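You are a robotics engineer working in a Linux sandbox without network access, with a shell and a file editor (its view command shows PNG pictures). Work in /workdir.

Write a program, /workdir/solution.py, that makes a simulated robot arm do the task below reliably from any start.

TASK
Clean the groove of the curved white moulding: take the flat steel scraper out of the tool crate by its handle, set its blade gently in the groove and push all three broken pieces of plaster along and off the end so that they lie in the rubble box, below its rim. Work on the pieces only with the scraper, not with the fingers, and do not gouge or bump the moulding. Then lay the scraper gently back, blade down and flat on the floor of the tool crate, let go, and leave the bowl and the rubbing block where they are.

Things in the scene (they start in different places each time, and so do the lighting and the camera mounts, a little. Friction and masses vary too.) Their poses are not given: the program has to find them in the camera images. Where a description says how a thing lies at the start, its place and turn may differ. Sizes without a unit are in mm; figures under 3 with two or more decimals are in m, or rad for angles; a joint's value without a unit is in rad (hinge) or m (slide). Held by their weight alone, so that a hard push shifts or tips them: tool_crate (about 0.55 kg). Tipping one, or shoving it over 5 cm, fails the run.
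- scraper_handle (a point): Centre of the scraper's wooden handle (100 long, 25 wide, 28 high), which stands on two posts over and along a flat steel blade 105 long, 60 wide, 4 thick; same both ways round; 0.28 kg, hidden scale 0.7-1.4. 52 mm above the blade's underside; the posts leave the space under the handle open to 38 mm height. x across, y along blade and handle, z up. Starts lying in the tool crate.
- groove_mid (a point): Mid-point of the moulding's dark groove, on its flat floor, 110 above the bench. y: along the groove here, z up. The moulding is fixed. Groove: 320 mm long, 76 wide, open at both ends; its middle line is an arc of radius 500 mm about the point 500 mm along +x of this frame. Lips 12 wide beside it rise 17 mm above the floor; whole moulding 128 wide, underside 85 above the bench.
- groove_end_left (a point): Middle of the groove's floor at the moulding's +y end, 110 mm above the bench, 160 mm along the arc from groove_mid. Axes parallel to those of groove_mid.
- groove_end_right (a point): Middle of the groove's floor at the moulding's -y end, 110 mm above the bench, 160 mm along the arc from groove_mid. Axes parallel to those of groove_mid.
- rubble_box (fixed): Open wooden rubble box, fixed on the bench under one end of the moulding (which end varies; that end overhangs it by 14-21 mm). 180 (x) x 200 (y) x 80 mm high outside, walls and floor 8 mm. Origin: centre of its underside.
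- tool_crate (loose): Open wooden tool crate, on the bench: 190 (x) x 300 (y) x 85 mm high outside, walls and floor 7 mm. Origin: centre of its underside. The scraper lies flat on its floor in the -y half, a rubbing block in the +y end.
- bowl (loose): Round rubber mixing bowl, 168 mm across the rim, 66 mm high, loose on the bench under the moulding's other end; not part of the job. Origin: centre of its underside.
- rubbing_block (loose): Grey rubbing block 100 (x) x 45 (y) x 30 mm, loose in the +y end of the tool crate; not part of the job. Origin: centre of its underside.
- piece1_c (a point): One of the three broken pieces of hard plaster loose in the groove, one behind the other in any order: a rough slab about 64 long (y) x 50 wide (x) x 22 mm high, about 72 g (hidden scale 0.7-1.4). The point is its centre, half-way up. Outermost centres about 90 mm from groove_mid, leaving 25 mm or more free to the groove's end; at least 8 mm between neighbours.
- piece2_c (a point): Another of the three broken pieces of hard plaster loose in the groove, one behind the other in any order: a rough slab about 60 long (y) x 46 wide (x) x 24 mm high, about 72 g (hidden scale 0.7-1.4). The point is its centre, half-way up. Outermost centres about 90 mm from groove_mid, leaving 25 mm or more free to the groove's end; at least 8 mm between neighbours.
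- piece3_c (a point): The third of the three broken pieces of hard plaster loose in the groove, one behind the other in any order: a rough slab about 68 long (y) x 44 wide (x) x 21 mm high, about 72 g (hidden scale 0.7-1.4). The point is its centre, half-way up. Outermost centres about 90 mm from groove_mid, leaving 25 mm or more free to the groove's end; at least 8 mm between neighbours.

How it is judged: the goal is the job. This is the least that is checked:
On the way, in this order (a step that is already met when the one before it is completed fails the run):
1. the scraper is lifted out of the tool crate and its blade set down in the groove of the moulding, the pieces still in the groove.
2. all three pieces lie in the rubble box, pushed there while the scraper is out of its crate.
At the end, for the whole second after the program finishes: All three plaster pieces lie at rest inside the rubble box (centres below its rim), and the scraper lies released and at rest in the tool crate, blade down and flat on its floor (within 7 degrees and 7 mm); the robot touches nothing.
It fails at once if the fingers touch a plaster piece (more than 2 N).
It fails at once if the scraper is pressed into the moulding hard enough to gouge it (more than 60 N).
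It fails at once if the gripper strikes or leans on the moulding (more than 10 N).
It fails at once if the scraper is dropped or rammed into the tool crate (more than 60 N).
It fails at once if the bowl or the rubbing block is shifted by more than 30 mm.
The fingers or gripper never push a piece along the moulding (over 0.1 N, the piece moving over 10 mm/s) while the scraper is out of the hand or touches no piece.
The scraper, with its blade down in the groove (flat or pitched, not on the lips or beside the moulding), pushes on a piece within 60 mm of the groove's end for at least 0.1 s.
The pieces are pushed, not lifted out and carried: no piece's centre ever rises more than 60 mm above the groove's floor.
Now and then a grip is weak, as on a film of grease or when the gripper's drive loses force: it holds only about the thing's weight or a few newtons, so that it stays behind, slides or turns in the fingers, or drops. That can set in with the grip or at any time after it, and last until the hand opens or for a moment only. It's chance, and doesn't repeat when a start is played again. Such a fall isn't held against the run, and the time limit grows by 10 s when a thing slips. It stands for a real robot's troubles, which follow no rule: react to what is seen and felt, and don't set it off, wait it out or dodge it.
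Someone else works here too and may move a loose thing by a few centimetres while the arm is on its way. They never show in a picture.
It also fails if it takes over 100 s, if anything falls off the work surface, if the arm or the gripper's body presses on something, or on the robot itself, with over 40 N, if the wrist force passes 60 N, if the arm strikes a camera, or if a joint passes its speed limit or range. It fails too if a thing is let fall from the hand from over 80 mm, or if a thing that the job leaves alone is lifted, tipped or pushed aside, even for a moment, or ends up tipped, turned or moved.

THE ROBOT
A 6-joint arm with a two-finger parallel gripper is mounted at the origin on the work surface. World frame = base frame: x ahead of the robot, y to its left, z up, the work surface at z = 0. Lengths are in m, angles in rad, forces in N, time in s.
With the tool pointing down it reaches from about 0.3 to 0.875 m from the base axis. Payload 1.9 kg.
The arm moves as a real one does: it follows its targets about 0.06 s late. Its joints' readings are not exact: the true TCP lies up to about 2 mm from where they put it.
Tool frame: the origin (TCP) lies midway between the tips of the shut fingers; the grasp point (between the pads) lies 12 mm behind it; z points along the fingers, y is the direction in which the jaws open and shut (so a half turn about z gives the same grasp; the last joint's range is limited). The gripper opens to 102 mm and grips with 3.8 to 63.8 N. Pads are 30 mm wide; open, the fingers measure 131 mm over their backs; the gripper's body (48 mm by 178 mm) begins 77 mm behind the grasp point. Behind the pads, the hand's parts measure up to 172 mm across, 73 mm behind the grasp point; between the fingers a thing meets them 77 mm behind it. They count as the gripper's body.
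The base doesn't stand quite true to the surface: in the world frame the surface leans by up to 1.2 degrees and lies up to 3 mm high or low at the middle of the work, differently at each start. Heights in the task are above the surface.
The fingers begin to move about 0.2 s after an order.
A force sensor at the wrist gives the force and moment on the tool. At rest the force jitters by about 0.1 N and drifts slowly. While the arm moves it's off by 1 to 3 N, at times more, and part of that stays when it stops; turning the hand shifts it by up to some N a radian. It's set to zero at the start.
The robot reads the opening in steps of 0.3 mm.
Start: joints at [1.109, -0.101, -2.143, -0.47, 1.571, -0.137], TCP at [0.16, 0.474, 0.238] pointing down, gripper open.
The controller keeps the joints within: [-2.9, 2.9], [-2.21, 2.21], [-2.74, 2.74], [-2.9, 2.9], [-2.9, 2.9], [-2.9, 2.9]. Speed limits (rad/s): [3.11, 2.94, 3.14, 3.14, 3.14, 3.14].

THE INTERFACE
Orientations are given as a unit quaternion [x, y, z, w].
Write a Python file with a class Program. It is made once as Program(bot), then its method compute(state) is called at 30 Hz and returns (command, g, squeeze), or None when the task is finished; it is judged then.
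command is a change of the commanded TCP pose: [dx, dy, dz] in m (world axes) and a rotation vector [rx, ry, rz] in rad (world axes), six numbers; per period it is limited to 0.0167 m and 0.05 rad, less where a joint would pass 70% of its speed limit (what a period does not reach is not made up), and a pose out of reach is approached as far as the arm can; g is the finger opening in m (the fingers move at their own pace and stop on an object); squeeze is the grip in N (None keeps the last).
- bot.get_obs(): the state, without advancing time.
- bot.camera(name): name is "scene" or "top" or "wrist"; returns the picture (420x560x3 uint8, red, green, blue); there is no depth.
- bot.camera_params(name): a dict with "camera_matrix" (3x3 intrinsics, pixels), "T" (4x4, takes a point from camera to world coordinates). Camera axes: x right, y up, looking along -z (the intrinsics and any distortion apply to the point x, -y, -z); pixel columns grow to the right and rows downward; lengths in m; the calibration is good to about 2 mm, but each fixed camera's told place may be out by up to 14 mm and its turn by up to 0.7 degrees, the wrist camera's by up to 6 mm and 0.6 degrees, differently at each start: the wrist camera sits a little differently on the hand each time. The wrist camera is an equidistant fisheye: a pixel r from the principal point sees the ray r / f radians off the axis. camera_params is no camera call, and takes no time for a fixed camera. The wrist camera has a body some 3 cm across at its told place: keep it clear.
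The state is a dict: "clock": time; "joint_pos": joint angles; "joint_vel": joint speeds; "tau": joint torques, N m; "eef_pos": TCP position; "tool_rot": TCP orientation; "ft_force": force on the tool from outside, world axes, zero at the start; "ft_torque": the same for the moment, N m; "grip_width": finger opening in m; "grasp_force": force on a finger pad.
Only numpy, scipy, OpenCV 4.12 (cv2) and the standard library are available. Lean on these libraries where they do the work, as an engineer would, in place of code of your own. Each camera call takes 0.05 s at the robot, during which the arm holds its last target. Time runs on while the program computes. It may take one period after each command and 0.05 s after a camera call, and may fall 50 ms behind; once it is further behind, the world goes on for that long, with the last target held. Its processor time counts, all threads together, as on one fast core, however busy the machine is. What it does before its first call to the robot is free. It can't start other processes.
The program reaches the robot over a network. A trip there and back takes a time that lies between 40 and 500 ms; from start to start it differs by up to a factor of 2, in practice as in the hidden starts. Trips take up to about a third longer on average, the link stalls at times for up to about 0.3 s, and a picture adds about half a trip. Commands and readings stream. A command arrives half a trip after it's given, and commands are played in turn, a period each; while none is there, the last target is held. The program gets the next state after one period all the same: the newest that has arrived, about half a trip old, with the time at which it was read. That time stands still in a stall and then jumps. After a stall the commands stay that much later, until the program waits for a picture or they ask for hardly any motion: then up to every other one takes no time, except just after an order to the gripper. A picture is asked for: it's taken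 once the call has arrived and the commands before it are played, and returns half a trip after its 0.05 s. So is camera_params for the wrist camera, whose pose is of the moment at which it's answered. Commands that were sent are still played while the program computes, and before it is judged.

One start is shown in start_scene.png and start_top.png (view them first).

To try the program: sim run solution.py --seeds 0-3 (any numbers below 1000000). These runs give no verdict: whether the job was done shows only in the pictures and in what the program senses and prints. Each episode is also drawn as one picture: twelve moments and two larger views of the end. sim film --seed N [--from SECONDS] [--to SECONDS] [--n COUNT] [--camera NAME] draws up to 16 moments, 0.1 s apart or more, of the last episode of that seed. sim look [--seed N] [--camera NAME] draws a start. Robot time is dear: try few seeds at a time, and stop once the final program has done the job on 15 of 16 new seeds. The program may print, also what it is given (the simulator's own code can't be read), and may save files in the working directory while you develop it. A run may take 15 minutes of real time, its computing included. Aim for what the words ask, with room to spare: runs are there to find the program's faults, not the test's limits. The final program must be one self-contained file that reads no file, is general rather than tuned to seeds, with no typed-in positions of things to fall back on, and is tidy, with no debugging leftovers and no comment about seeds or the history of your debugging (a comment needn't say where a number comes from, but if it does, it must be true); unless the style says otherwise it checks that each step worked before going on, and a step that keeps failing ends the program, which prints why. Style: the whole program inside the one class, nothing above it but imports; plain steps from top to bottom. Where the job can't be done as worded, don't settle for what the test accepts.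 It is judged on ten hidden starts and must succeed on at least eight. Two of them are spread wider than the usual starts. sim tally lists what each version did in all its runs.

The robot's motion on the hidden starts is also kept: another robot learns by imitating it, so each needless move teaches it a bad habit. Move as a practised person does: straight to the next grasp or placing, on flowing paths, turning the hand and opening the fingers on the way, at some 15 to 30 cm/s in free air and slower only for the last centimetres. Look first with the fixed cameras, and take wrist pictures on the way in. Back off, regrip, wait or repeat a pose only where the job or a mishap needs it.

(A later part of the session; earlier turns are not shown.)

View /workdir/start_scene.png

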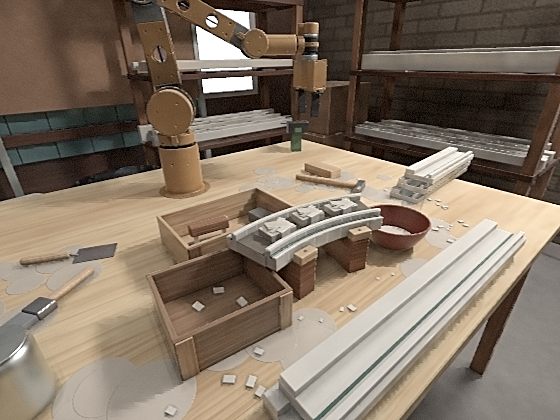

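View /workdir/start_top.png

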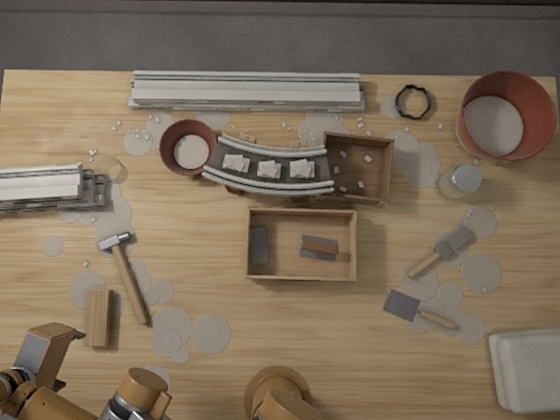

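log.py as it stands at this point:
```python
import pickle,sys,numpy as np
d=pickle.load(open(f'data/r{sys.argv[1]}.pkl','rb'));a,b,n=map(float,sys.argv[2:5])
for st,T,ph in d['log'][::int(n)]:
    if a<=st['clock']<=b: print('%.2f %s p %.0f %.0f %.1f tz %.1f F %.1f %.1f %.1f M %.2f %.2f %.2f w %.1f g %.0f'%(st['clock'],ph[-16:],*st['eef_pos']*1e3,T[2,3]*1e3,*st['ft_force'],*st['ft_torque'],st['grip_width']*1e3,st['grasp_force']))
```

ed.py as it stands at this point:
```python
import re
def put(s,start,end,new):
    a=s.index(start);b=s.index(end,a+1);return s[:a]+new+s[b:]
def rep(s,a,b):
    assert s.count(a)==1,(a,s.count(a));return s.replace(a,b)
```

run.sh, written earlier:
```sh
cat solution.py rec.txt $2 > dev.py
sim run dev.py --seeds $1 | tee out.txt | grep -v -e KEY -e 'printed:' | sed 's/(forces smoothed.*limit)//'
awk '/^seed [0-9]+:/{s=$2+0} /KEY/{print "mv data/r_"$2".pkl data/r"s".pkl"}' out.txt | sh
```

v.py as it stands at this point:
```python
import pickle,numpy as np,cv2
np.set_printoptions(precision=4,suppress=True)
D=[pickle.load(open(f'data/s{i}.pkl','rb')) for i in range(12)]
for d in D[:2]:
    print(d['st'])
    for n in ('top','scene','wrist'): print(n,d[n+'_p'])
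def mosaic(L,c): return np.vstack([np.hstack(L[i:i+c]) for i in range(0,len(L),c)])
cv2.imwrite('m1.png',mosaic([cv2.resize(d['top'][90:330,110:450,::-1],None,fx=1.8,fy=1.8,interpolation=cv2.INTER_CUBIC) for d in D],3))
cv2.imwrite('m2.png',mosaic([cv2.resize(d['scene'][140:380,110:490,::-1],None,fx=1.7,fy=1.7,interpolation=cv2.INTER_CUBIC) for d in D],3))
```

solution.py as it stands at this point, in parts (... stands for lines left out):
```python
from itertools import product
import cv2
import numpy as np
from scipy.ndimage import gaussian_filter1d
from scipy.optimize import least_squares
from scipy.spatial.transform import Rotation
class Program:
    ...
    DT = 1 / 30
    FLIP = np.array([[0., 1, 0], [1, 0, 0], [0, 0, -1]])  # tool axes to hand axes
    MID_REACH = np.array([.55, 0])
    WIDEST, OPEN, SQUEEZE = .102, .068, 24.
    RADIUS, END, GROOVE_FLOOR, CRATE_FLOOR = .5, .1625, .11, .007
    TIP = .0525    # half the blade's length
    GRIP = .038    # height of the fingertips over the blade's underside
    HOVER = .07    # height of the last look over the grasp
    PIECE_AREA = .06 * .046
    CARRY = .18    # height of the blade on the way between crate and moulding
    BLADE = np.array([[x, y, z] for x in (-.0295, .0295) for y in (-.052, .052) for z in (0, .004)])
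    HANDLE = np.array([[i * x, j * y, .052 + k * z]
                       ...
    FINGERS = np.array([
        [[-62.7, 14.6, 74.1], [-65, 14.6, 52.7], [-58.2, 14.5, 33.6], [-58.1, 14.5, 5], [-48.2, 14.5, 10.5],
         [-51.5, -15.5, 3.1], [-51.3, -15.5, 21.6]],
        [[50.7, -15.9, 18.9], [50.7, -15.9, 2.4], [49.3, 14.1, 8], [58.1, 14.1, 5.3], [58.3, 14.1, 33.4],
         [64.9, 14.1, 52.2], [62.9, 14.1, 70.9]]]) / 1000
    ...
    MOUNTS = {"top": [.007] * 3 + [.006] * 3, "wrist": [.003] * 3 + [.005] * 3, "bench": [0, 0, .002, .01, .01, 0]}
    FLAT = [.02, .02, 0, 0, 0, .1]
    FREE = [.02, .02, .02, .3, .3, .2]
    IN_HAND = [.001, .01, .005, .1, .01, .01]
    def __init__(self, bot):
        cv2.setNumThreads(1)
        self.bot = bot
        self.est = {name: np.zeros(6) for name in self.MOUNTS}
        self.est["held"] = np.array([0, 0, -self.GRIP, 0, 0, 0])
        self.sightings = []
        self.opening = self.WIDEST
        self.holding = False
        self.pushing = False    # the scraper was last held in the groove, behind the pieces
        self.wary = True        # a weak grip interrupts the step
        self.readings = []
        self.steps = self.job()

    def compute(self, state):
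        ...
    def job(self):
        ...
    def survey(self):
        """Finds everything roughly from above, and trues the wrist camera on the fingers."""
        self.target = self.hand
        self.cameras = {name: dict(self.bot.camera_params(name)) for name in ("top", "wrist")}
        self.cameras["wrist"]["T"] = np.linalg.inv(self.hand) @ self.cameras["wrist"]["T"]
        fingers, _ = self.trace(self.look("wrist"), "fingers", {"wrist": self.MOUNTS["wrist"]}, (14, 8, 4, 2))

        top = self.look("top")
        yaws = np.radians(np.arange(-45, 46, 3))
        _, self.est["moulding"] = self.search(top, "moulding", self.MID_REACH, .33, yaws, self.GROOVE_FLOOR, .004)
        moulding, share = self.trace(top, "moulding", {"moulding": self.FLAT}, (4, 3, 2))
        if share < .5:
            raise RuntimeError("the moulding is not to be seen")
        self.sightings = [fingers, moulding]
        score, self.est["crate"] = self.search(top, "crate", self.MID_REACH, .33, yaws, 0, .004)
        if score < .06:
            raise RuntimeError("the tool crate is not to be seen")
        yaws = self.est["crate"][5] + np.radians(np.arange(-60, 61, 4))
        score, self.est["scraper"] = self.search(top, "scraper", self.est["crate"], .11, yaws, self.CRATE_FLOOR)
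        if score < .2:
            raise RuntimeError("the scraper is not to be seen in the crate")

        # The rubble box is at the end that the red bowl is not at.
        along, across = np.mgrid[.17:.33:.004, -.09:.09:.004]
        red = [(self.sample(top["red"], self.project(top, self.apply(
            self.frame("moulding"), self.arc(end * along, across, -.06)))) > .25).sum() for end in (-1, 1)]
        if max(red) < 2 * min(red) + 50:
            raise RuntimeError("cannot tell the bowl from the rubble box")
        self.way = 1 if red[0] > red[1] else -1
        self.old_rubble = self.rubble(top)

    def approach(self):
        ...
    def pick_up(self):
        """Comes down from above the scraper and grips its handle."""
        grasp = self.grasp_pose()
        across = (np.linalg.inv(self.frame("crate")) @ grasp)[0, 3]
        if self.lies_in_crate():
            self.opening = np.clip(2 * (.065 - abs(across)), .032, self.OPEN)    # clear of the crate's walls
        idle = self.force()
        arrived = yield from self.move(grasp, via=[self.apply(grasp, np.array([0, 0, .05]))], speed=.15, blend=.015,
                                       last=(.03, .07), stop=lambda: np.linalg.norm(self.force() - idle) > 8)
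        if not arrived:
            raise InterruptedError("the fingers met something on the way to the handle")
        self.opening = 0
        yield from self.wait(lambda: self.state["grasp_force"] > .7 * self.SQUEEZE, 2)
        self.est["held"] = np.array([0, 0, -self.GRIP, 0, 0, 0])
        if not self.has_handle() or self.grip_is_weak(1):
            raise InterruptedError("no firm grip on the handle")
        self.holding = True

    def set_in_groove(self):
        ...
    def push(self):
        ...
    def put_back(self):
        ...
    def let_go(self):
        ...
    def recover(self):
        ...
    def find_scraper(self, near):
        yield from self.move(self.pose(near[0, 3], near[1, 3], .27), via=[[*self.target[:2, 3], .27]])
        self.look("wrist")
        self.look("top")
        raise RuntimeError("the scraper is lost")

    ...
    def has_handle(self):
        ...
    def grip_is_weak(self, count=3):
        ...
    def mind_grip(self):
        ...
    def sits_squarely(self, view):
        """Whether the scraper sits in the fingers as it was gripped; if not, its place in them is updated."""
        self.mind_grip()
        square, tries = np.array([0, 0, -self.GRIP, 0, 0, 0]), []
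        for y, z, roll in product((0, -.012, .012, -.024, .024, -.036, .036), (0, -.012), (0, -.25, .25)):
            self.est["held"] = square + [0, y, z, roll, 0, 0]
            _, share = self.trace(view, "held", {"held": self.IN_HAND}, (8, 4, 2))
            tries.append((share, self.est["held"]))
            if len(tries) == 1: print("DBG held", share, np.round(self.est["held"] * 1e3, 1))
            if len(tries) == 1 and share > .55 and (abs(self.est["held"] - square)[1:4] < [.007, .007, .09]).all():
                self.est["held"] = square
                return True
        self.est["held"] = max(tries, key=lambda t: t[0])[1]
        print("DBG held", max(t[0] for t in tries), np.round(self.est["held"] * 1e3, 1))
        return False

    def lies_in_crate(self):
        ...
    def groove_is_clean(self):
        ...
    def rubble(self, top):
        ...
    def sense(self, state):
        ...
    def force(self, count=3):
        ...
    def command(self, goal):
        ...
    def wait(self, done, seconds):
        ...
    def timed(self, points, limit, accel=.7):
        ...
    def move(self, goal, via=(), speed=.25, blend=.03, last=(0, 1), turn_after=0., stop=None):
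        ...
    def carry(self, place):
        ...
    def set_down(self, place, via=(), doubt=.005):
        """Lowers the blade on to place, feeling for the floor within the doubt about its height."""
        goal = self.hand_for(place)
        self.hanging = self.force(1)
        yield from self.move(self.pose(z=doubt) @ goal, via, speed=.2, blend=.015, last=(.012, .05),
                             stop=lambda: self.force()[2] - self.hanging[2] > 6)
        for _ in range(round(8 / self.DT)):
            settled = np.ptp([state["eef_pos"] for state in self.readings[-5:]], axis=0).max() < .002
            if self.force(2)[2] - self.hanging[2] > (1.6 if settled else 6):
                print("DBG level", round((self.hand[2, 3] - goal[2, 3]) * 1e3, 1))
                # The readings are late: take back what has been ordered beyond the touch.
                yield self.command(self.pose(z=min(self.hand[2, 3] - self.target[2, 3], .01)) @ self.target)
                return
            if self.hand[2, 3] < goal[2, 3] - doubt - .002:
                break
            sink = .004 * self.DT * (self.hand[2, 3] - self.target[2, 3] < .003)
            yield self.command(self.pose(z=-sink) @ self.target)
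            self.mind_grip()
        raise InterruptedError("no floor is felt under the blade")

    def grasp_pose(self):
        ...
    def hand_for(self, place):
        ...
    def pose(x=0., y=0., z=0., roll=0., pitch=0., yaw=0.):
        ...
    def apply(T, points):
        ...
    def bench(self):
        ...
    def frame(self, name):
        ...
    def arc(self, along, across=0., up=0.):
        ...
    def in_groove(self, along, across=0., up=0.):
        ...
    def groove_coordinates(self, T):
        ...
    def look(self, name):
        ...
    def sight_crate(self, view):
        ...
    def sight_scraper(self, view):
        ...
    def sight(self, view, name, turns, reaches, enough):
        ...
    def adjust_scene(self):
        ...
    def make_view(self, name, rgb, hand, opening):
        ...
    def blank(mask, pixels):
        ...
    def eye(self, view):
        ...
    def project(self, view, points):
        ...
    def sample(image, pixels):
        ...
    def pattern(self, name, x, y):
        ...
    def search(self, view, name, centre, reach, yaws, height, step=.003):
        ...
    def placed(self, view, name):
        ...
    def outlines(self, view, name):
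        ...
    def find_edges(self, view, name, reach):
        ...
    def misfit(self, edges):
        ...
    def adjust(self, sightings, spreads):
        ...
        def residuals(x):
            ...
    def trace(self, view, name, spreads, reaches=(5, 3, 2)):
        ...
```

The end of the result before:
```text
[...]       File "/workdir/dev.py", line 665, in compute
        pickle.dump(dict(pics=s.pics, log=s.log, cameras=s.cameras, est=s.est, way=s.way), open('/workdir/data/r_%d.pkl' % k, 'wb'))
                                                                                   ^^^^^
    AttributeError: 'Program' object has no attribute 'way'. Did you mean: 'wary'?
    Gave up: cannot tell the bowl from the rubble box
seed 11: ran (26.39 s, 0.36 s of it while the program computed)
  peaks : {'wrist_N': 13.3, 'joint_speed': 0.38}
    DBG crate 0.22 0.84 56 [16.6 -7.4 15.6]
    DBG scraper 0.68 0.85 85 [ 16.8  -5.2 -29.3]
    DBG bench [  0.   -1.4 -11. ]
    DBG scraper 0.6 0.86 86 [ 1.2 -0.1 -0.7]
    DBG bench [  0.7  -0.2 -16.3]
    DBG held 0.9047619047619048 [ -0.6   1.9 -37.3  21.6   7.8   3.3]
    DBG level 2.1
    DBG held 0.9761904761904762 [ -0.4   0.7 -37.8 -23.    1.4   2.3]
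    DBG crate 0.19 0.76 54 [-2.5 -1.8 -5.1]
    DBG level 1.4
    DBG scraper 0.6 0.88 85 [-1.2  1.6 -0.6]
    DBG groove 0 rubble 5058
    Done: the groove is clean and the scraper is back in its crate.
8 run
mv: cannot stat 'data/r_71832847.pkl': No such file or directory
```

```bash
cd /workdir; sed -i "s/way=s.way/way=getattr(s,'way',0)/" rec.txt; cat > t6.py <<'E'
import pickle
from solution import *
np.set_printoptions(precision=2,suppress=True,linewidth=170)
for i in range(12):
    d=pickle.load(open(f'data/s{i}.pkl','rb'))
    class B:
        camera=lambda s,n:d[n]; camera_params=lambda s,n:d[n+'_p']; get_obs=lambda s:d['st']
    P=Program(B());P.sense(d['st'])
    try:P.survey()
    except RuntimeError as e:print(e)
    top=P.look('top');along, across = np.mgrid[.17:.33:.004, -.09:.09:.004]
    o=[]
    for e in (-1,1):
        px=P.project(top,P.apply(P.frame('moulding'),P.arc(e*along,across,-.06)));o.append(np.percentile(P.sample(top['red'],px),[50,80,90]))
    print(i,P.est['moulding'][[0,1,5]],*o)
E
python3 t6.py; python3 log.py 5 6.5 10 3; echo; python3 log.py 4 10.8 13 2;echo;  python3 log.py 4 19.3 21.3 2; echo; python3 log.py 6 11 18 6
```

```text
0 [ 0.64  0.05 -0.13] [-0.01 -0.    0.  ] [0.06 0.25 0.27]
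1 [0.62 0.08 0.11] [-0.02 -0.01 -0.  ] [0.03 0.24 0.26]
2 [ 0.63 -0.02  0.04] [-0.    0.01  0.01] [0.05 0.27 0.29]
3 [ 0.63 -0.06 -0.05] [0.05 0.29 0.31] [-0.    0.01  0.02]
4 [ 0.62  0.05 -0.01] [0.05 0.3  0.33] [0.01 0.02 0.02]
5 [ 0.63 -0.01 -0.07] [0.04 0.26 0.28] [0.05 0.06 0.07]
6 [ 0.63 -0.12 -0.01] [0.03 0.23 0.27] [0.   0.01 0.01]
7 [ 0.64  0.01 -0.07] [0.05 0.06 0.07] [0.08 0.27 0.3 ]
8 [0.63 0.   0.07] [0.03 0.29 0.32] [-0.02 -0.01 -0.  ]
9 [ 0.66 -0.05  0.06] [0.01 0.26 0.3 ] [-0.01 -0.    0.01]
cannot tell the bowl from the rubble box
10 [ 0.63  0.04 -0.09] [0.02 0.03 0.03] [0.02 0.14 0.2 ]
11 [ 0.59 -0.11 -0.11] [0.04 0.31 0.33] [-0.03 -0.02 -0.01]
6.59 pick_up/wait p 424 -13 54.0 tz 46.9 F -0.2 0.4 0.1 M -0.03 -0.00 -0.00 w 68.2 g 0
6.69 pick_up/wait p 423 -13 47.7 tz 46.9 F -0.2 0.6 0.2 M -0.03 -0.01 0.01 w 68.2 g 0
6.79 pick_up/wait p 423 -13 45.9 tz 46.9 F -0.4 -0.5 -0.4 M -0.02 0.01 0.01 w 68.2 g 0
6.89 pick_up/wait p 424 -13 47.4 tz 46.9 F 0.1 0.1 -0.4 M -0.02 0.01 0.00 w 68.2 g 0
6.99 pick_up/wait p 424 -14 48.3 tz 46.9 F 0.1 0.1 -0.1 M -0.01 -0.01 0.01 w 68.2 g 0
7.09 pick_up/wait p 424 -14 48.4 tz 46.9 F -0.1 -0.1 -0.1 M -0.01 -0.00 -0.00 w 51.6 g 0
7.19 roove/carry/move p 424 -14 48.4 tz 46.9 F 1.5 0.5 1.6 M 0.02 -0.21 -0.04 w 24.9 g 24
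7.29 roove/carry/move p 424 -14 48.3 tz 48.3 F 0.2 -0.2 -0.0 M -0.03 0.02 0.00 w 24.9 g 24
7.39 roove/carry/move p 424 -13 48.3 tz 54.0 F -0.6 -0.4 0.9 M -0.03 0.26 0.03 w 24.9 g 22
7.49 roove/carry/move p 424 -13 48.4 tz 66.7 F -0.4 -0.1 -0.6 M -0.01 0.22 0.01 w 24.9 g 19
7.59 roove/carry/move p 423 -13 48.8 tz 86.4 F 0.4 -0.5 -2.3 M -0.02 -0.02 0.00 w 24.9 g 19
7.69 roove/carry/move p 422 -13 52.9 tz 110.5 F -0.3 -0.4 -2.6 M -0.04 -0.09 0.01 w 24.9 g 19
7.79 roove/carry/move p 421 -13 64.2 tz 135.5 F 0.3 0.0 -1.5 M -0.02 -0.02 -0.01 w 24.9 g 19
7.89 over/let_go/wait p 421 -13 84.4 tz 143.8 F 2.0 -0.0 -1.2 M -0.01 0.00 0.00 w 6.2 g 0
7.99 over/let_go/wait p 423 -13 110.7 tz 143.8 F 1.2 -0.0 -0.9 M -0.02 -0.00 0.00 w 0.7 g 0
8.09 over/let_go/wait p 424 -14 137.8 tz 143.8 F 0.5 -1.0 0.1 M 0.01 0.09 -0.00 w 0.3 g 0
8.19 over/let_go/wait p 429 -15 154.9 tz 143.8 F 1.0 -0.4 3.7 M -0.04 -0.07 0.01 w 0.3 g 0
8.29 over/let_go/wait p 425 -14 146.2 tz 143.8 F 0.7 0.6 -0.4 M -0.00 0.03 0.01 w 2.8 g 0
8.39 over/let_go/wait p 422 -14 140.7 tz 143.8 F 0.0 -0.4 -1.1 M -0.03 -0.00 0.02 w 25.9 g 0
8.49 over/let_go/move p 422 -14 140.5 tz 144.2 F 0.1 -0.1 -0.2 M -0.01 -0.00 0.01 w 55.0 g 0
8.59 over/let_go/move p 422 -14 140.5 tz 148.1 F 0.2 -0.0 0.1 M -0.03 -0.02 0.01 w 66.4 g 0
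8.69 over/let_go/move p 422 -14 140.5 tz 158.6 F 0.3 -0.2 -0.1 M -0.02 -0.01 0.01 w 67.8 g 0
8.79 over/let_go/move p 422 -14 141.1 tz 175.6 F 0.7 -0.1 -0.1 M -0.03 -0.01 0.00 w 67.8 g 0
8.89 over/let_go/move p 422 -14 144.8 tz 194.1 F 0.2 0.1 -0.3 M -0.02 -0.00 0.01 w 68.2 g 0
8.99 over/let_go/move p 422 -14 155.7 tz 206.9 F -0.8 -0.9 -0.2 M -0.01 -0.01 0.00 w 68.2 g 0
9.09 over/let_go/move p 423 -14 173.4 tz 212.7 F -1.6 -0.3 0.6 M -0.01 0.00 0.00 w 68.2 g 0
9.19 over/let_go/move p 424 -14 194.6 tz 213.8 F -0.7 -0.3 1.2 M -0.02 -0.02 0.01 w 68.2 g 0
9.99 pick_up/move p 424 -14 213.9 tz 213.7 F 0.1 -0.3 0.1 M -0.02 -0.01 0.02 w 68.2 g 0

10.84 ve/set_down/move p 665 -151 155.1 tz 156.7 F 0.5 -0.4 -3.4 M 0.04 0.00 -0.00 w 24.9 g 24
10.91 ve/set_down/move p 665 -148 157.1 tz 156.7 F -0.0 -0.1 -2.1 M 0.01 -0.02 0.00 w 24.9 g 24
10.97 _groove/set_down p 664 -145 158.6 tz 156.4 F 1.3 0.6 -1.5 M 0.00 -0.03 0.00 w 24.9 g 24
11.04 _groove/set_down p 663 -142 158.6 tz 156.2 F 0.1 0.6 -1.7 M 0.03 -0.00 0.00 w 24.9 g 24
11.11 _groove/set_down p 662 -141 158.1 tz 155.9 F 0.2 0.2 -2.3 M 0.03 0.01 0.00 w 24.9 g 24
11.18 _groove/set_down p 662 -141 157.8 tz 155.6 F 0.4 -0.4 -2.2 M -0.02 -0.00 0.01 w 24.9 g 24
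11.24 _groove/set_down p 662 -141 157.8 tz 155.4 F 0.2 -0.2 -2.1 M -0.02 -0.02 -0.00 w 24.9 g 24
11.31 _groove/set_down p 662 -141 157.6 tz 155.1 F 0.4 -0.2 -2.3 M -0.01 -0.00 0.01 w 24.9 g 24
11.38 _groove/set_down p 662 -141 157.2 tz 154.8 F -0.1 0.1 -2.2 M -0.01 -0.01 0.00 w 24.9 g 24
11.44 _groove/set_down p 662 -141 156.6 tz 154.6 F 0.3 0.2 -2.1 M -0.01 -0.01 0.00 w 24.9 g 24
11.51 _groove/set_down p 662 -141 156.1 tz 154.3 F 0.7 0.2 -2.5 M -0.01 -0.01 0.00 w 24.9 g 24
11.57 _groove/set_down p 662 -141 155.7 tz 154.0 F 0.3 -0.2 -2.6 M -0.01 -0.01 0.00 w 24.9 g 24
11.64 _groove/set_down p 662 -141 155.4 tz 153.8 F 0.6 -0.3 -2.5 M -0.02 -0.01 0.01 w 24.9 g 24
11.71 _groove/set_down p 662 -141 155.2 tz 153.5 F 0.3 0.2 -1.0 M 0.09 0.13 -0.00 w 24.9 g 24
11.78 _groove/set_down p 662 -141 155.2 tz 155.2 F 0.0 0.3 0.1 M 0.19 0.26 0.01 w 24.9 g 24
11.84 push p 663 -141 155.1 tz 155.5 F -0.5 0.4 1.7 M 0.30 0.43 0.01 w 24.9 g 24
11.91 push p 663 -141 155.1 tz 155.5 F -1.2 0.6 3.7 M 0.42 0.65 0.02 w 24.9 g 24
11.97 push p 663 -141 155.0 tz 155.5 F -1.2 0.8 5.6 M 0.53 0.89 0.04 w 24.9 g 24
12.04 push p 663 -141 155.0 tz 155.5 F -1.0 0.2 5.8 M 0.43 0.76 0.03 w 24.9 g 24
12.11 push p 663 -141 155.2 tz 155.5 F 1.3 -0.4 -0.2 M 0.04 -0.09 -0.01 w 24.9 g 24
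12.18 push p 662 -141 155.1 tz 155.5 F 0.6 -0.1 -1.5 M -0.02 -0.03 0.00 w 24.9 g 24
12.24 push p 662 -141 155.1 tz 155.4 F 1.4 -0.1 -0.7 M -0.06 -0.05 0.00 w 24.9 g 24
12.31 push p 661 -140 155.0 tz 155.4 F 0.5 -1.2 -0.2 M -0.11 -0.03 0.01 w 24.9 g 24
12.38 push p 660 -138 155.0 tz 155.4 F 1.5 -1.8 0.4 M -0.15 -0.04 0.01 w 24.9 g 24
12.44 push p 658 -135 155.0 tz 155.4 F 0.4 -1.3 -1.3 M -0.15 -0.03 0.01 w 24.9 g 24
12.51 push p 657 -130 155.1 tz 155.4 F 0.7 -1.8 -1.4 M -0.11 -0.05 0.00 w 24.9 g 24
12.57 push p 655 -124 155.1 tz 155.4 F 0.7 -0.4 -2.6 M -0.07 -0.03 -0.01 w 24.9 g 24
12.64 push p 653 -118 155.3 tz 155.4 F 0.4 -0.1 -1.9 M -0.05 -0.02 0.00 w 24.9 g 24
12.71 push p 651 -112 155.5 tz 155.4 F 0.7 -0.1 -2.7 M -0.08 -0.03 -0.00 w 24.9 g 24
12.78 push p 649 -106 155.7 tz 155.3 F 0.7 -0.7 -2.3 M -0.13 -0.02 -0.00 w 24.9 g 24
12.84 push p 648 -101 155.8 tz 155.3 F 0.7 -0.5 -2.1 M -0.13 -0.03 -0.00 w 24.9 g 24
12.91 push p 646 -95 155.8 tz 155.3 F 0.6 -1.3 -1.9 M -0.13 -0.03 -0.00 w 24.9 g 24
12.97 push p 644 -89 155.7 tz 155.3 F 0.4 -0.4 -1.3 M -0.13 -0.03 -0.00 w 24.9 g 24

19.30 ck/set_down/move p 434 -8 88.3 tz 59.5 F 2.0 -1.6 -2.2 M -0.01 -0.03 0.00 w 24.9 g 24
19.37 ck/set_down/move p 433 -8 76.6 tz 56.7 F -0.5 -0.3 -2.4 M -0.02 -0.01 0.00 w 24.9 g 24
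19.43 ck/set_down/move p 432 -8 67.7 tz 55.0 F -1.3 0.0 -3.9 M -0.00 0.01 -0.00 w 24.9 g 24
19.50 ck/set_down/move p 432 -8 62.5 tz 54.6 F -0.2 -0.6 -2.9 M -0.01 0.01 -0.00 w 24.9 g 24
19.57 ck/set_down/move p 433 -8 60.0 tz 54.5 F -0.2 -0.1 -2.5 M -0.00 0.00 0.00 w 24.9 g 24
19.63 ut_back/set_down p 434 -8 58.6 tz 54.5 F 0.5 -0.5 -1.5 M -0.01 -0.02 0.01 w 24.9 g 24
19.70 ut_back/set_down p 434 -9 56.7 tz 54.4 F 0.2 -0.9 -2.3 M -0.01 -0.03 0.00 w 24.9 g 24
19.77 ut_back/set_down p 434 -9 55.0 tz 54.1 F -0.3 0.0 -2.8 M -0.00 0.01 -0.01 w 24.9 g 24
19.83 ut_back/set_down p 434 -9 54.5 tz 53.9 F -0.1 -0.1 -2.2 M -0.01 0.02 -0.00 w 24.9 g 24
19.90 ut_back/set_down p 434 -9 54.8 tz 53.6 F 0.3 -0.1 -2.0 M -0.00 -0.00 0.01 w 24.9 g 24
19.97 ut_back/set_down p 434 -9 55.1 tz 53.3 F -0.0 0.1 -2.1 M -0.00 0.00 -0.00 w 24.9 g 24
20.03 ut_back/set_down p 434 -9 55.3 tz 53.1 F 0.5 0.0 -2.1 M -0.01 -0.01 0.00 w 24.9 g 24
20.10 ut_back/set_down p 435 -9 55.3 tz 52.8 F 0.3 0.0 -2.2 M -0.01 -0.01 0.00 w 24.9 g 24
20.17 ut_back/set_down p 434 -9 54.9 tz 52.5 F 0.6 0.0 -1.8 M -0.01 -0.00 -0.00 w 24.9 g 24
20.23 ut_back/set_down p 434 -9 54.4 tz 52.3 F 0.4 0.3 -1.9 M -0.01 -0.00 0.00 w 24.9 g 24
20.30 ut_back/set_down p 434 -9 54.0 tz 52.0 F -0.3 -0.8 0.9 M 0.02 0.20 0.03 w 24.9 g 24
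20.37 back/let_go/wait p 435 -9 53.8 tz 53.9 F -1.3 -0.3 4.9 M 0.29 0.59 0.08 w 24.9 g 24
20.43 back/let_go/wait p 435 -9 53.8 tz 53.9 F -1.7 -0.2 7.7 M 0.42 0.82 0.10 w 24.9 g 24
20.50 back/let_go/wait p 435 -9 53.7 tz 53.9 F -1.8 -0.8 8.8 M 0.31 0.83 0.11 w 24.9 g 24
20.57 back/let_go/wait p 435 -9 53.6 tz 53.9 F -2.0 -1.4 10.4 M 0.21 0.98 0.12 w 24.9 g 24
20.63 back/let_go/wait p 435 -9 53.7 tz 53.9 F 1.6 0.5 2.7 M 0.32 -0.21 -0.06 w 24.9 g 24
20.70 back/let_go/wait p 434 -9 54.2 tz 53.9 F -0.0 -0.1 -2.3 M -0.00 0.02 -0.00 w 24.9 g 24
20.77 back/let_go/wait p 434 -9 54.5 tz 53.9 F 0.3 -0.1 -2.1 M -0.01 -0.02 0.00 w 24.9 g 24
20.83 back/let_go/wait p 434 -9 54.5 tz 53.9 F -0.0 -0.1 -0.1 M 0.01 0.01 0.00 w 29.8 g 0
20.90 back/let_go/move p 434 -9 54.5 tz 54.0 F 0.2 -0.2 0.2 M -0.00 -0.00 -0.00 w 45.7 g 0
20.97 back/let_go/move p 434 -9 54.5 tz 55.0 F 0.4 -0.1 0.1 M -0.00 -0.00 -0.01 w 61.6 g 0
21.03 back/let_go/move p 434 -9 54.4 tz 58.2 F -0.1 0.0 0.2 M 0.00 -0.00 0.00 w 66.4 g 0
21.10 back/let_go/move p 434 -9 54.3 tz 64.4 F 0.1 0.0 0.2 M -0.00 0.00 0.01 w 67.5 g 0
21.17 back/let_go/move p 434 -9 54.3 tz 73.7 F -0.1 -0.0 0.3 M 0.00 0.00 0.00 w 67.8 g 0
21.23 back/let_go/move p 434 -9 54.2 tz 85.7 F 0.1 0.0 0.0 M -0.01 -0.01 0.00 w 67.8 g 0
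21.30 back/let_go/move p 433 -9 54.6 tz 98.5 F 0.4 0.1 -0.1 M -0.01 -0.02 0.01 w 68.2 g 0

11.06 _groove/set_down p 673 -318 159.3 tz 156.5 F -1.1 0.2 -2.0 M -0.00 0.01 -0.02 w 24.9 g 24
11.27 _groove/set_down p 671 -314 158.2 tz 155.7 F -0.6 -0.3 -2.6 M -0.01 0.02 -0.00 w 24.9 g 24
11.47 _groove/set_down p 672 -314 157.1 tz 154.9 F -0.9 -0.1 -2.2 M -0.01 0.03 0.00 w 24.9 g 24
11.66 _groove/set_down p 672 -314 156.0 tz 154.1 F -0.3 -0.3 -2.8 M -0.01 0.02 -0.01 w 24.9 g 24
11.87 _groove/set_down p 671 -314 155.0 tz 153.3 F -0.3 0.0 -2.7 M -0.01 0.02 -0.01 w 24.9 g 24
12.06 _groove/set_down p 671 -314 154.2 tz 152.5 F -1.0 -0.1 -2.5 M -0.01 0.02 -0.01 w 24.9 g 24
12.27 _groove/set_down p 671 -314 153.3 tz 151.7 F -0.9 -0.1 -2.6 M -0.01 0.03 -0.01 w 24.9 g 24
12.46 _groove/set_down p 671 -314 152.5 tz 150.9 F -0.7 -0.1 -2.6 M -0.02 0.02 -0.01 w 24.9 g 24
12.66 _groove/set_down p 671 -314 151.8 tz 150.1 F -0.7 -0.3 -2.4 M -0.01 0.02 -0.02 w 24.9 g 24
12.87 _groove/set_down p 671 -314 150.9 tz 149.3 F -1.1 0.0 -2.7 M -0.01 0.02 -0.01 w 24.9 g 24
13.06 _groove/set_down p 671 -314 150.2 tz 148.5 F -0.5 -0.2 -3.1 M -0.00 0.02 -0.00 w 24.9 g 24
13.26 _groove/set_down p 671 -314 149.4 tz 147.7 F -0.6 -0.1 -2.2 M 0.02 0.08 -0.01 w 24.9 g 24
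13.47 push p 672 -315 149.2 tz 149.6 F -1.5 0.3 1.4 M 0.24 0.41 0.01 w 24.9 g 24
13.66 push p 672 -314 149.4 tz 149.6 F -0.1 -0.5 -0.7 M 0.01 -0.00 -0.02 w 24.9 g 24
13.86 push p 670 -313 149.3 tz 149.6 F 0.0 -1.3 -0.2 M -0.07 -0.00 -0.01 w 24.9 g 24
14.06 push p 666 -302 149.4 tz 149.5 F -0.3 -0.6 -1.7 M -0.05 0.03 0.00 w 24.9 g 24
14.26 push p 660 -284 149.9 tz 149.5 F -0.4 -0.7 -2.2 M -0.04 0.01 -0.01 w 24.9 g 24
14.47 push p 655 -267 150.1 tz 149.5 F -0.1 -0.1 -2.7 M -0.07 -0.01 -0.01 w 24.9 g 24
14.67 push p 650 -250 150.0 tz 149.4 F -0.2 -1.5 -2.5 M -0.10 0.02 -0.00 w 24.9 g 24
14.87 push p 646 -232 150.0 tz 149.4 F -1.1 -1.3 -2.8 M -0.15 0.02 0.01 w 24.9 g 24
15.07 push p 643 -214 150.1 tz 149.3 F 0.4 -1.5 -1.4 M -0.18 -0.01 0.00 w 24.9 g 24
15.26 push p 640 -197 150.2 tz 149.3 F 0.3 -0.4 -2.3 M -0.20 0.03 -0.01 w 24.9 g 24
15.47 push p 638 -179 150.3 tz 149.2 F -1.1 -1.2 -0.8 M -0.28 0.06 0.00 w 24.9 g 24
15.67 push p 637 -161 150.4 tz 149.1 F -0.1 -0.5 0.2 M -0.28 0.07 0.01 w 24.9 g 24
15.87 push p 636 -143 150.7 tz 149.2 F 0.0 -2.5 0.5 M -0.30 0.12 0.01 w 24.9 g 24
16.06 push p 636 -126 150.7 tz 149.2 F -1.2 -1.3 2.3 M -0.33 0.16 0.02 w 24.9 g 24
16.26 push p 636 -108 150.8 tz 149.4 F 0.8 -2.1 1.1 M -0.38 0.14 0.01 w 24.9 g 24
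16.47 push p 637 -89 150.8 tz 149.5 F -0.1 -0.6 1.9 M -0.27 0.26 0.03 w 24.9 g 24
16.67 push p 639 -71 150.9 tz 149.6 F 1.0 -2.0 1.6 M -0.24 0.16 0.02 w 24.9 g 24
16.86 push p 641 -54 151.0 tz 149.6 F 0.1 0.4 0.5 M -0.22 0.13 0.01 w 24.9 g 24
17.05 push p 643 -37 151.0 tz 149.7 F -1.2 -2.0 -0.8 M -0.20 0.11 0.02 w 24.9 g 24
17.26 push p 647 -20 151.0 tz 149.6 F -0.6 0.8 1.3 M -0.05 0.15 0.02 w 24.9 g 24
17.46 _back/carry/move p 648 -16 151.0 tz 149.9 F -0.7 -1.3 0.9 M -0.21 0.20 0.02 w 24.9 g 24
17.67 _back/carry/move p 650 -9 151.0 tz 160.2 F -0.7 -1.3 4.0 M -0.28 0.26 0.04 w 24.9 g 24
17.87 _back/carry/move p 650 -9 151.0 tz 196.3 F 1.9 -0.4 3.2 M -0.01 -0.23 -0.01 w 24.9 g 24
```

```bash
cd /workdir; python3 - <<'E'
from ed import *
s=open('solution.py').read()
s=put(s,'        red = [(self.sample','            raise RuntimeError("cannot tell','''        ends = [self.apply(self.frame("moulding"), self.arc(end * along, across, -.06)) for end in (-1, 1)]
        red = [np.percentile(self.sample(top["red"], self.project(top, points)), 90) for points in ends]
        if abs(red[0] - red[1]) < .03:
''')
s=rep(s,'''        self.est["held"] = np.array([0, 0, -self.GRIP, 0, 0, 0])
        if not''','''        self.est["held"] = np.array([0, 0, grasp[2, 3] - self.hand[2, 3] - self.GRIP, 0, 0, 0])
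        if not''')
s=rep(s,'square, tries = np.array([0, 0, -self.GRIP, 0, 0, 0]), []','square, tries = self.est["held"].copy(), []')
s=rep(s,'goal[2, 3] - doubt - .002','goal[2, 3] - doubt - .006')
s=rep(s,'near[1, 3], .27)','near[1, 3] - .04, .27)')
s=rep(s,'''        self.look("top")
        raise''','''        self.look("top")
        yield from self.move(self.pose(.06,0,-.02) @ self.target)
        self.look("wrist")
        raise''')
open('solution.py','w').write(s)
E
cat > drop.sh <<'E'
cat > hook.txt <<F
    n = 0
    def hook(s, r):
        if s.n or s.ph.startswith("$2"): s.n += 1
        if r is not None and $3 <= s.n < $3 + 7: return r[0], .029, r[2]
        return r
F
echo "== $*"; sh run.sh $1 hook.txt | grep -v -e drawn -e ' run$' -e 'DBG crate' -e 'DBG bench'
E
sh drop.sh 10 set_in_groove/carry 28; sh drop.sh 12 set_in_groove/carry 42;  sh drop.sh 13 set_in_groove/set_down 3; sh drop.sh 14 push 40; sh drop.sh 15 put_back/carry 14; sh drop.sh 16 put_back/carry 27
```

```text
== 10 set_in_groove/carry 28
seed 10: ran (16.35 s, 0.37 s of it while the program computed)
  peaks : {'wrist_N': 5.11, 'joint_speed': 0.37}
    DBG scraper 0.65 0.95 85 [ 4.2 -9.2 20.1]
    DBG scraper 0.62 0.89 85 [ 1.1 -0.2  0.8]
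    Mishap: the grip has gone weak
    Mishap: the scraper has left the fingers
    DBG scraper 0.19 0.21 80 [ 49.5  23.1 -95.2]
    Gave up: the scraper is lost
== 12 set_in_groove/carry 42
seed 12: ran (15.05 s, 0.37 s of it while the program computed)
  peaks : {'wrist_N': 6.18, 'joint_speed': 0.37}
    DBG scraper 0.7 0.81 85 [  0.3 -19.6 -35.2]
    DBG scraper 0.58 0.7 86 [ 2.  -0.5 -4.5]
    Mishap: the grip has gone weak
    Mishap: the scraper has left the fingers
    DBG scraper 0.17 0.25 63 [-27.9  24.2 264.4]
    Gave up: the scraper is lost
== 13 set_in_groove/set_down 3
seed 13: ran (22.55 s, 0.37 s of it while the program computed)
  peaks : {'wrist_N': 5.65, 'joint_speed': 0.34}
    DBG scraper 0.47 0.94 81 [-14.7 -16.2  43.9]
    DBG scraper 0.53 0.85 86 [ 1.2  0.1 -0.6]
    Mishap: the scraper has left the fingers
    DBG scraper 0.56 0.91 82 [-0.7  0.3 -4. ]
    DBG groove 6876 rubble -54
    DBG held 0.9 [ -0.5  -0.5 -38.3  14.7   2.2   4.7]
    Mishap: the grip has gone weak
    Mishap: the scraper has left the fingers
    DBG scraper 0.31 0.16 80 [  14.9   47.4 -302.2]
    Gave up: the scraper is lost
== 14 push 40
seed 14: ran (29.28 s, 0.34 s of it while the program computed)
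  peaks : {'wrist_N': 13.42, 'joint_speed': 0.38}
    DBG scraper 0.39 0.81 73 [ -0.  -16.2  12.4]
    DBG scraper 0.48 0.84 86 [ 0.9 -0.6 -3.4]
    DBG held 0.7804878048780488 [ -0.6   1.5 -37.5  27.4  -1.6  -0.3]
    DBG level 3.7
    Mishap: the grip has gone weak
    DBG scraper 0.42 0.67 86 [ -1.8   2.7 -42.2]
    DBG groove 6246 rubble -45
    DBG held 0.825 [ -0.7  -0.4 -36.2  16.   -5.    0.3]
    DBG level -2.5
    DBG scraper 0.46 0.79 85 [-3.1 -0.2 -2.2]
    DBG groove 0 rubble 4725
    Done: the groove is clean and the scraper is back in its crate.
== 15 put_back/carry 14
seed 15: ran (23.93 s, 0.34 s of it while the program computed)
  peaks : {'wrist_N': 6.72, 'joint_speed': 0.38}
    DBG scraper 0.51 0.95 85 [ -1.7  -8.3 -29.5]
    DBG scraper 0.48 0.86 85 [ 1.3  0.8 -1.4]
    DBG held 0.8536585365853658 [ -0.3   1.7 -38.6  26.2   4.    3.4]
    DBG level -2.3
    Mishap: the grip has gone weak
    Mishap: the scraper has left the fingers
    DBG scraper 0.15 0.36 78 [ -4.4  50.6 -89.4]
    Gave up: the scraper is lost
== 16 put_back/carry 27
seed 16: ran (26.34 s, 0.35 s of it while the program computed)
  peaks : {'wrist_N': 6.76, 'joint_speed': 0.38}
    DBG scraper 0.64 0.76 86 [ 13.4   1.3 -23.9]
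    DBG scraper 0.55 0.64 85 [ 1.4 -1.  -5.7]
    DBG held 0.8571428571428571 [ -0.7   1.4 -36.6 -11.6   1.7  -3.1]
    DBG level -1.0
    Mishap: the grip has gone weak
    Mishap: the scraper has left the fingers
    DBG scraper 0.15 0.19 80 [ -53.4    6.5 -101.8]
    Gave up: the scraper is lost
```

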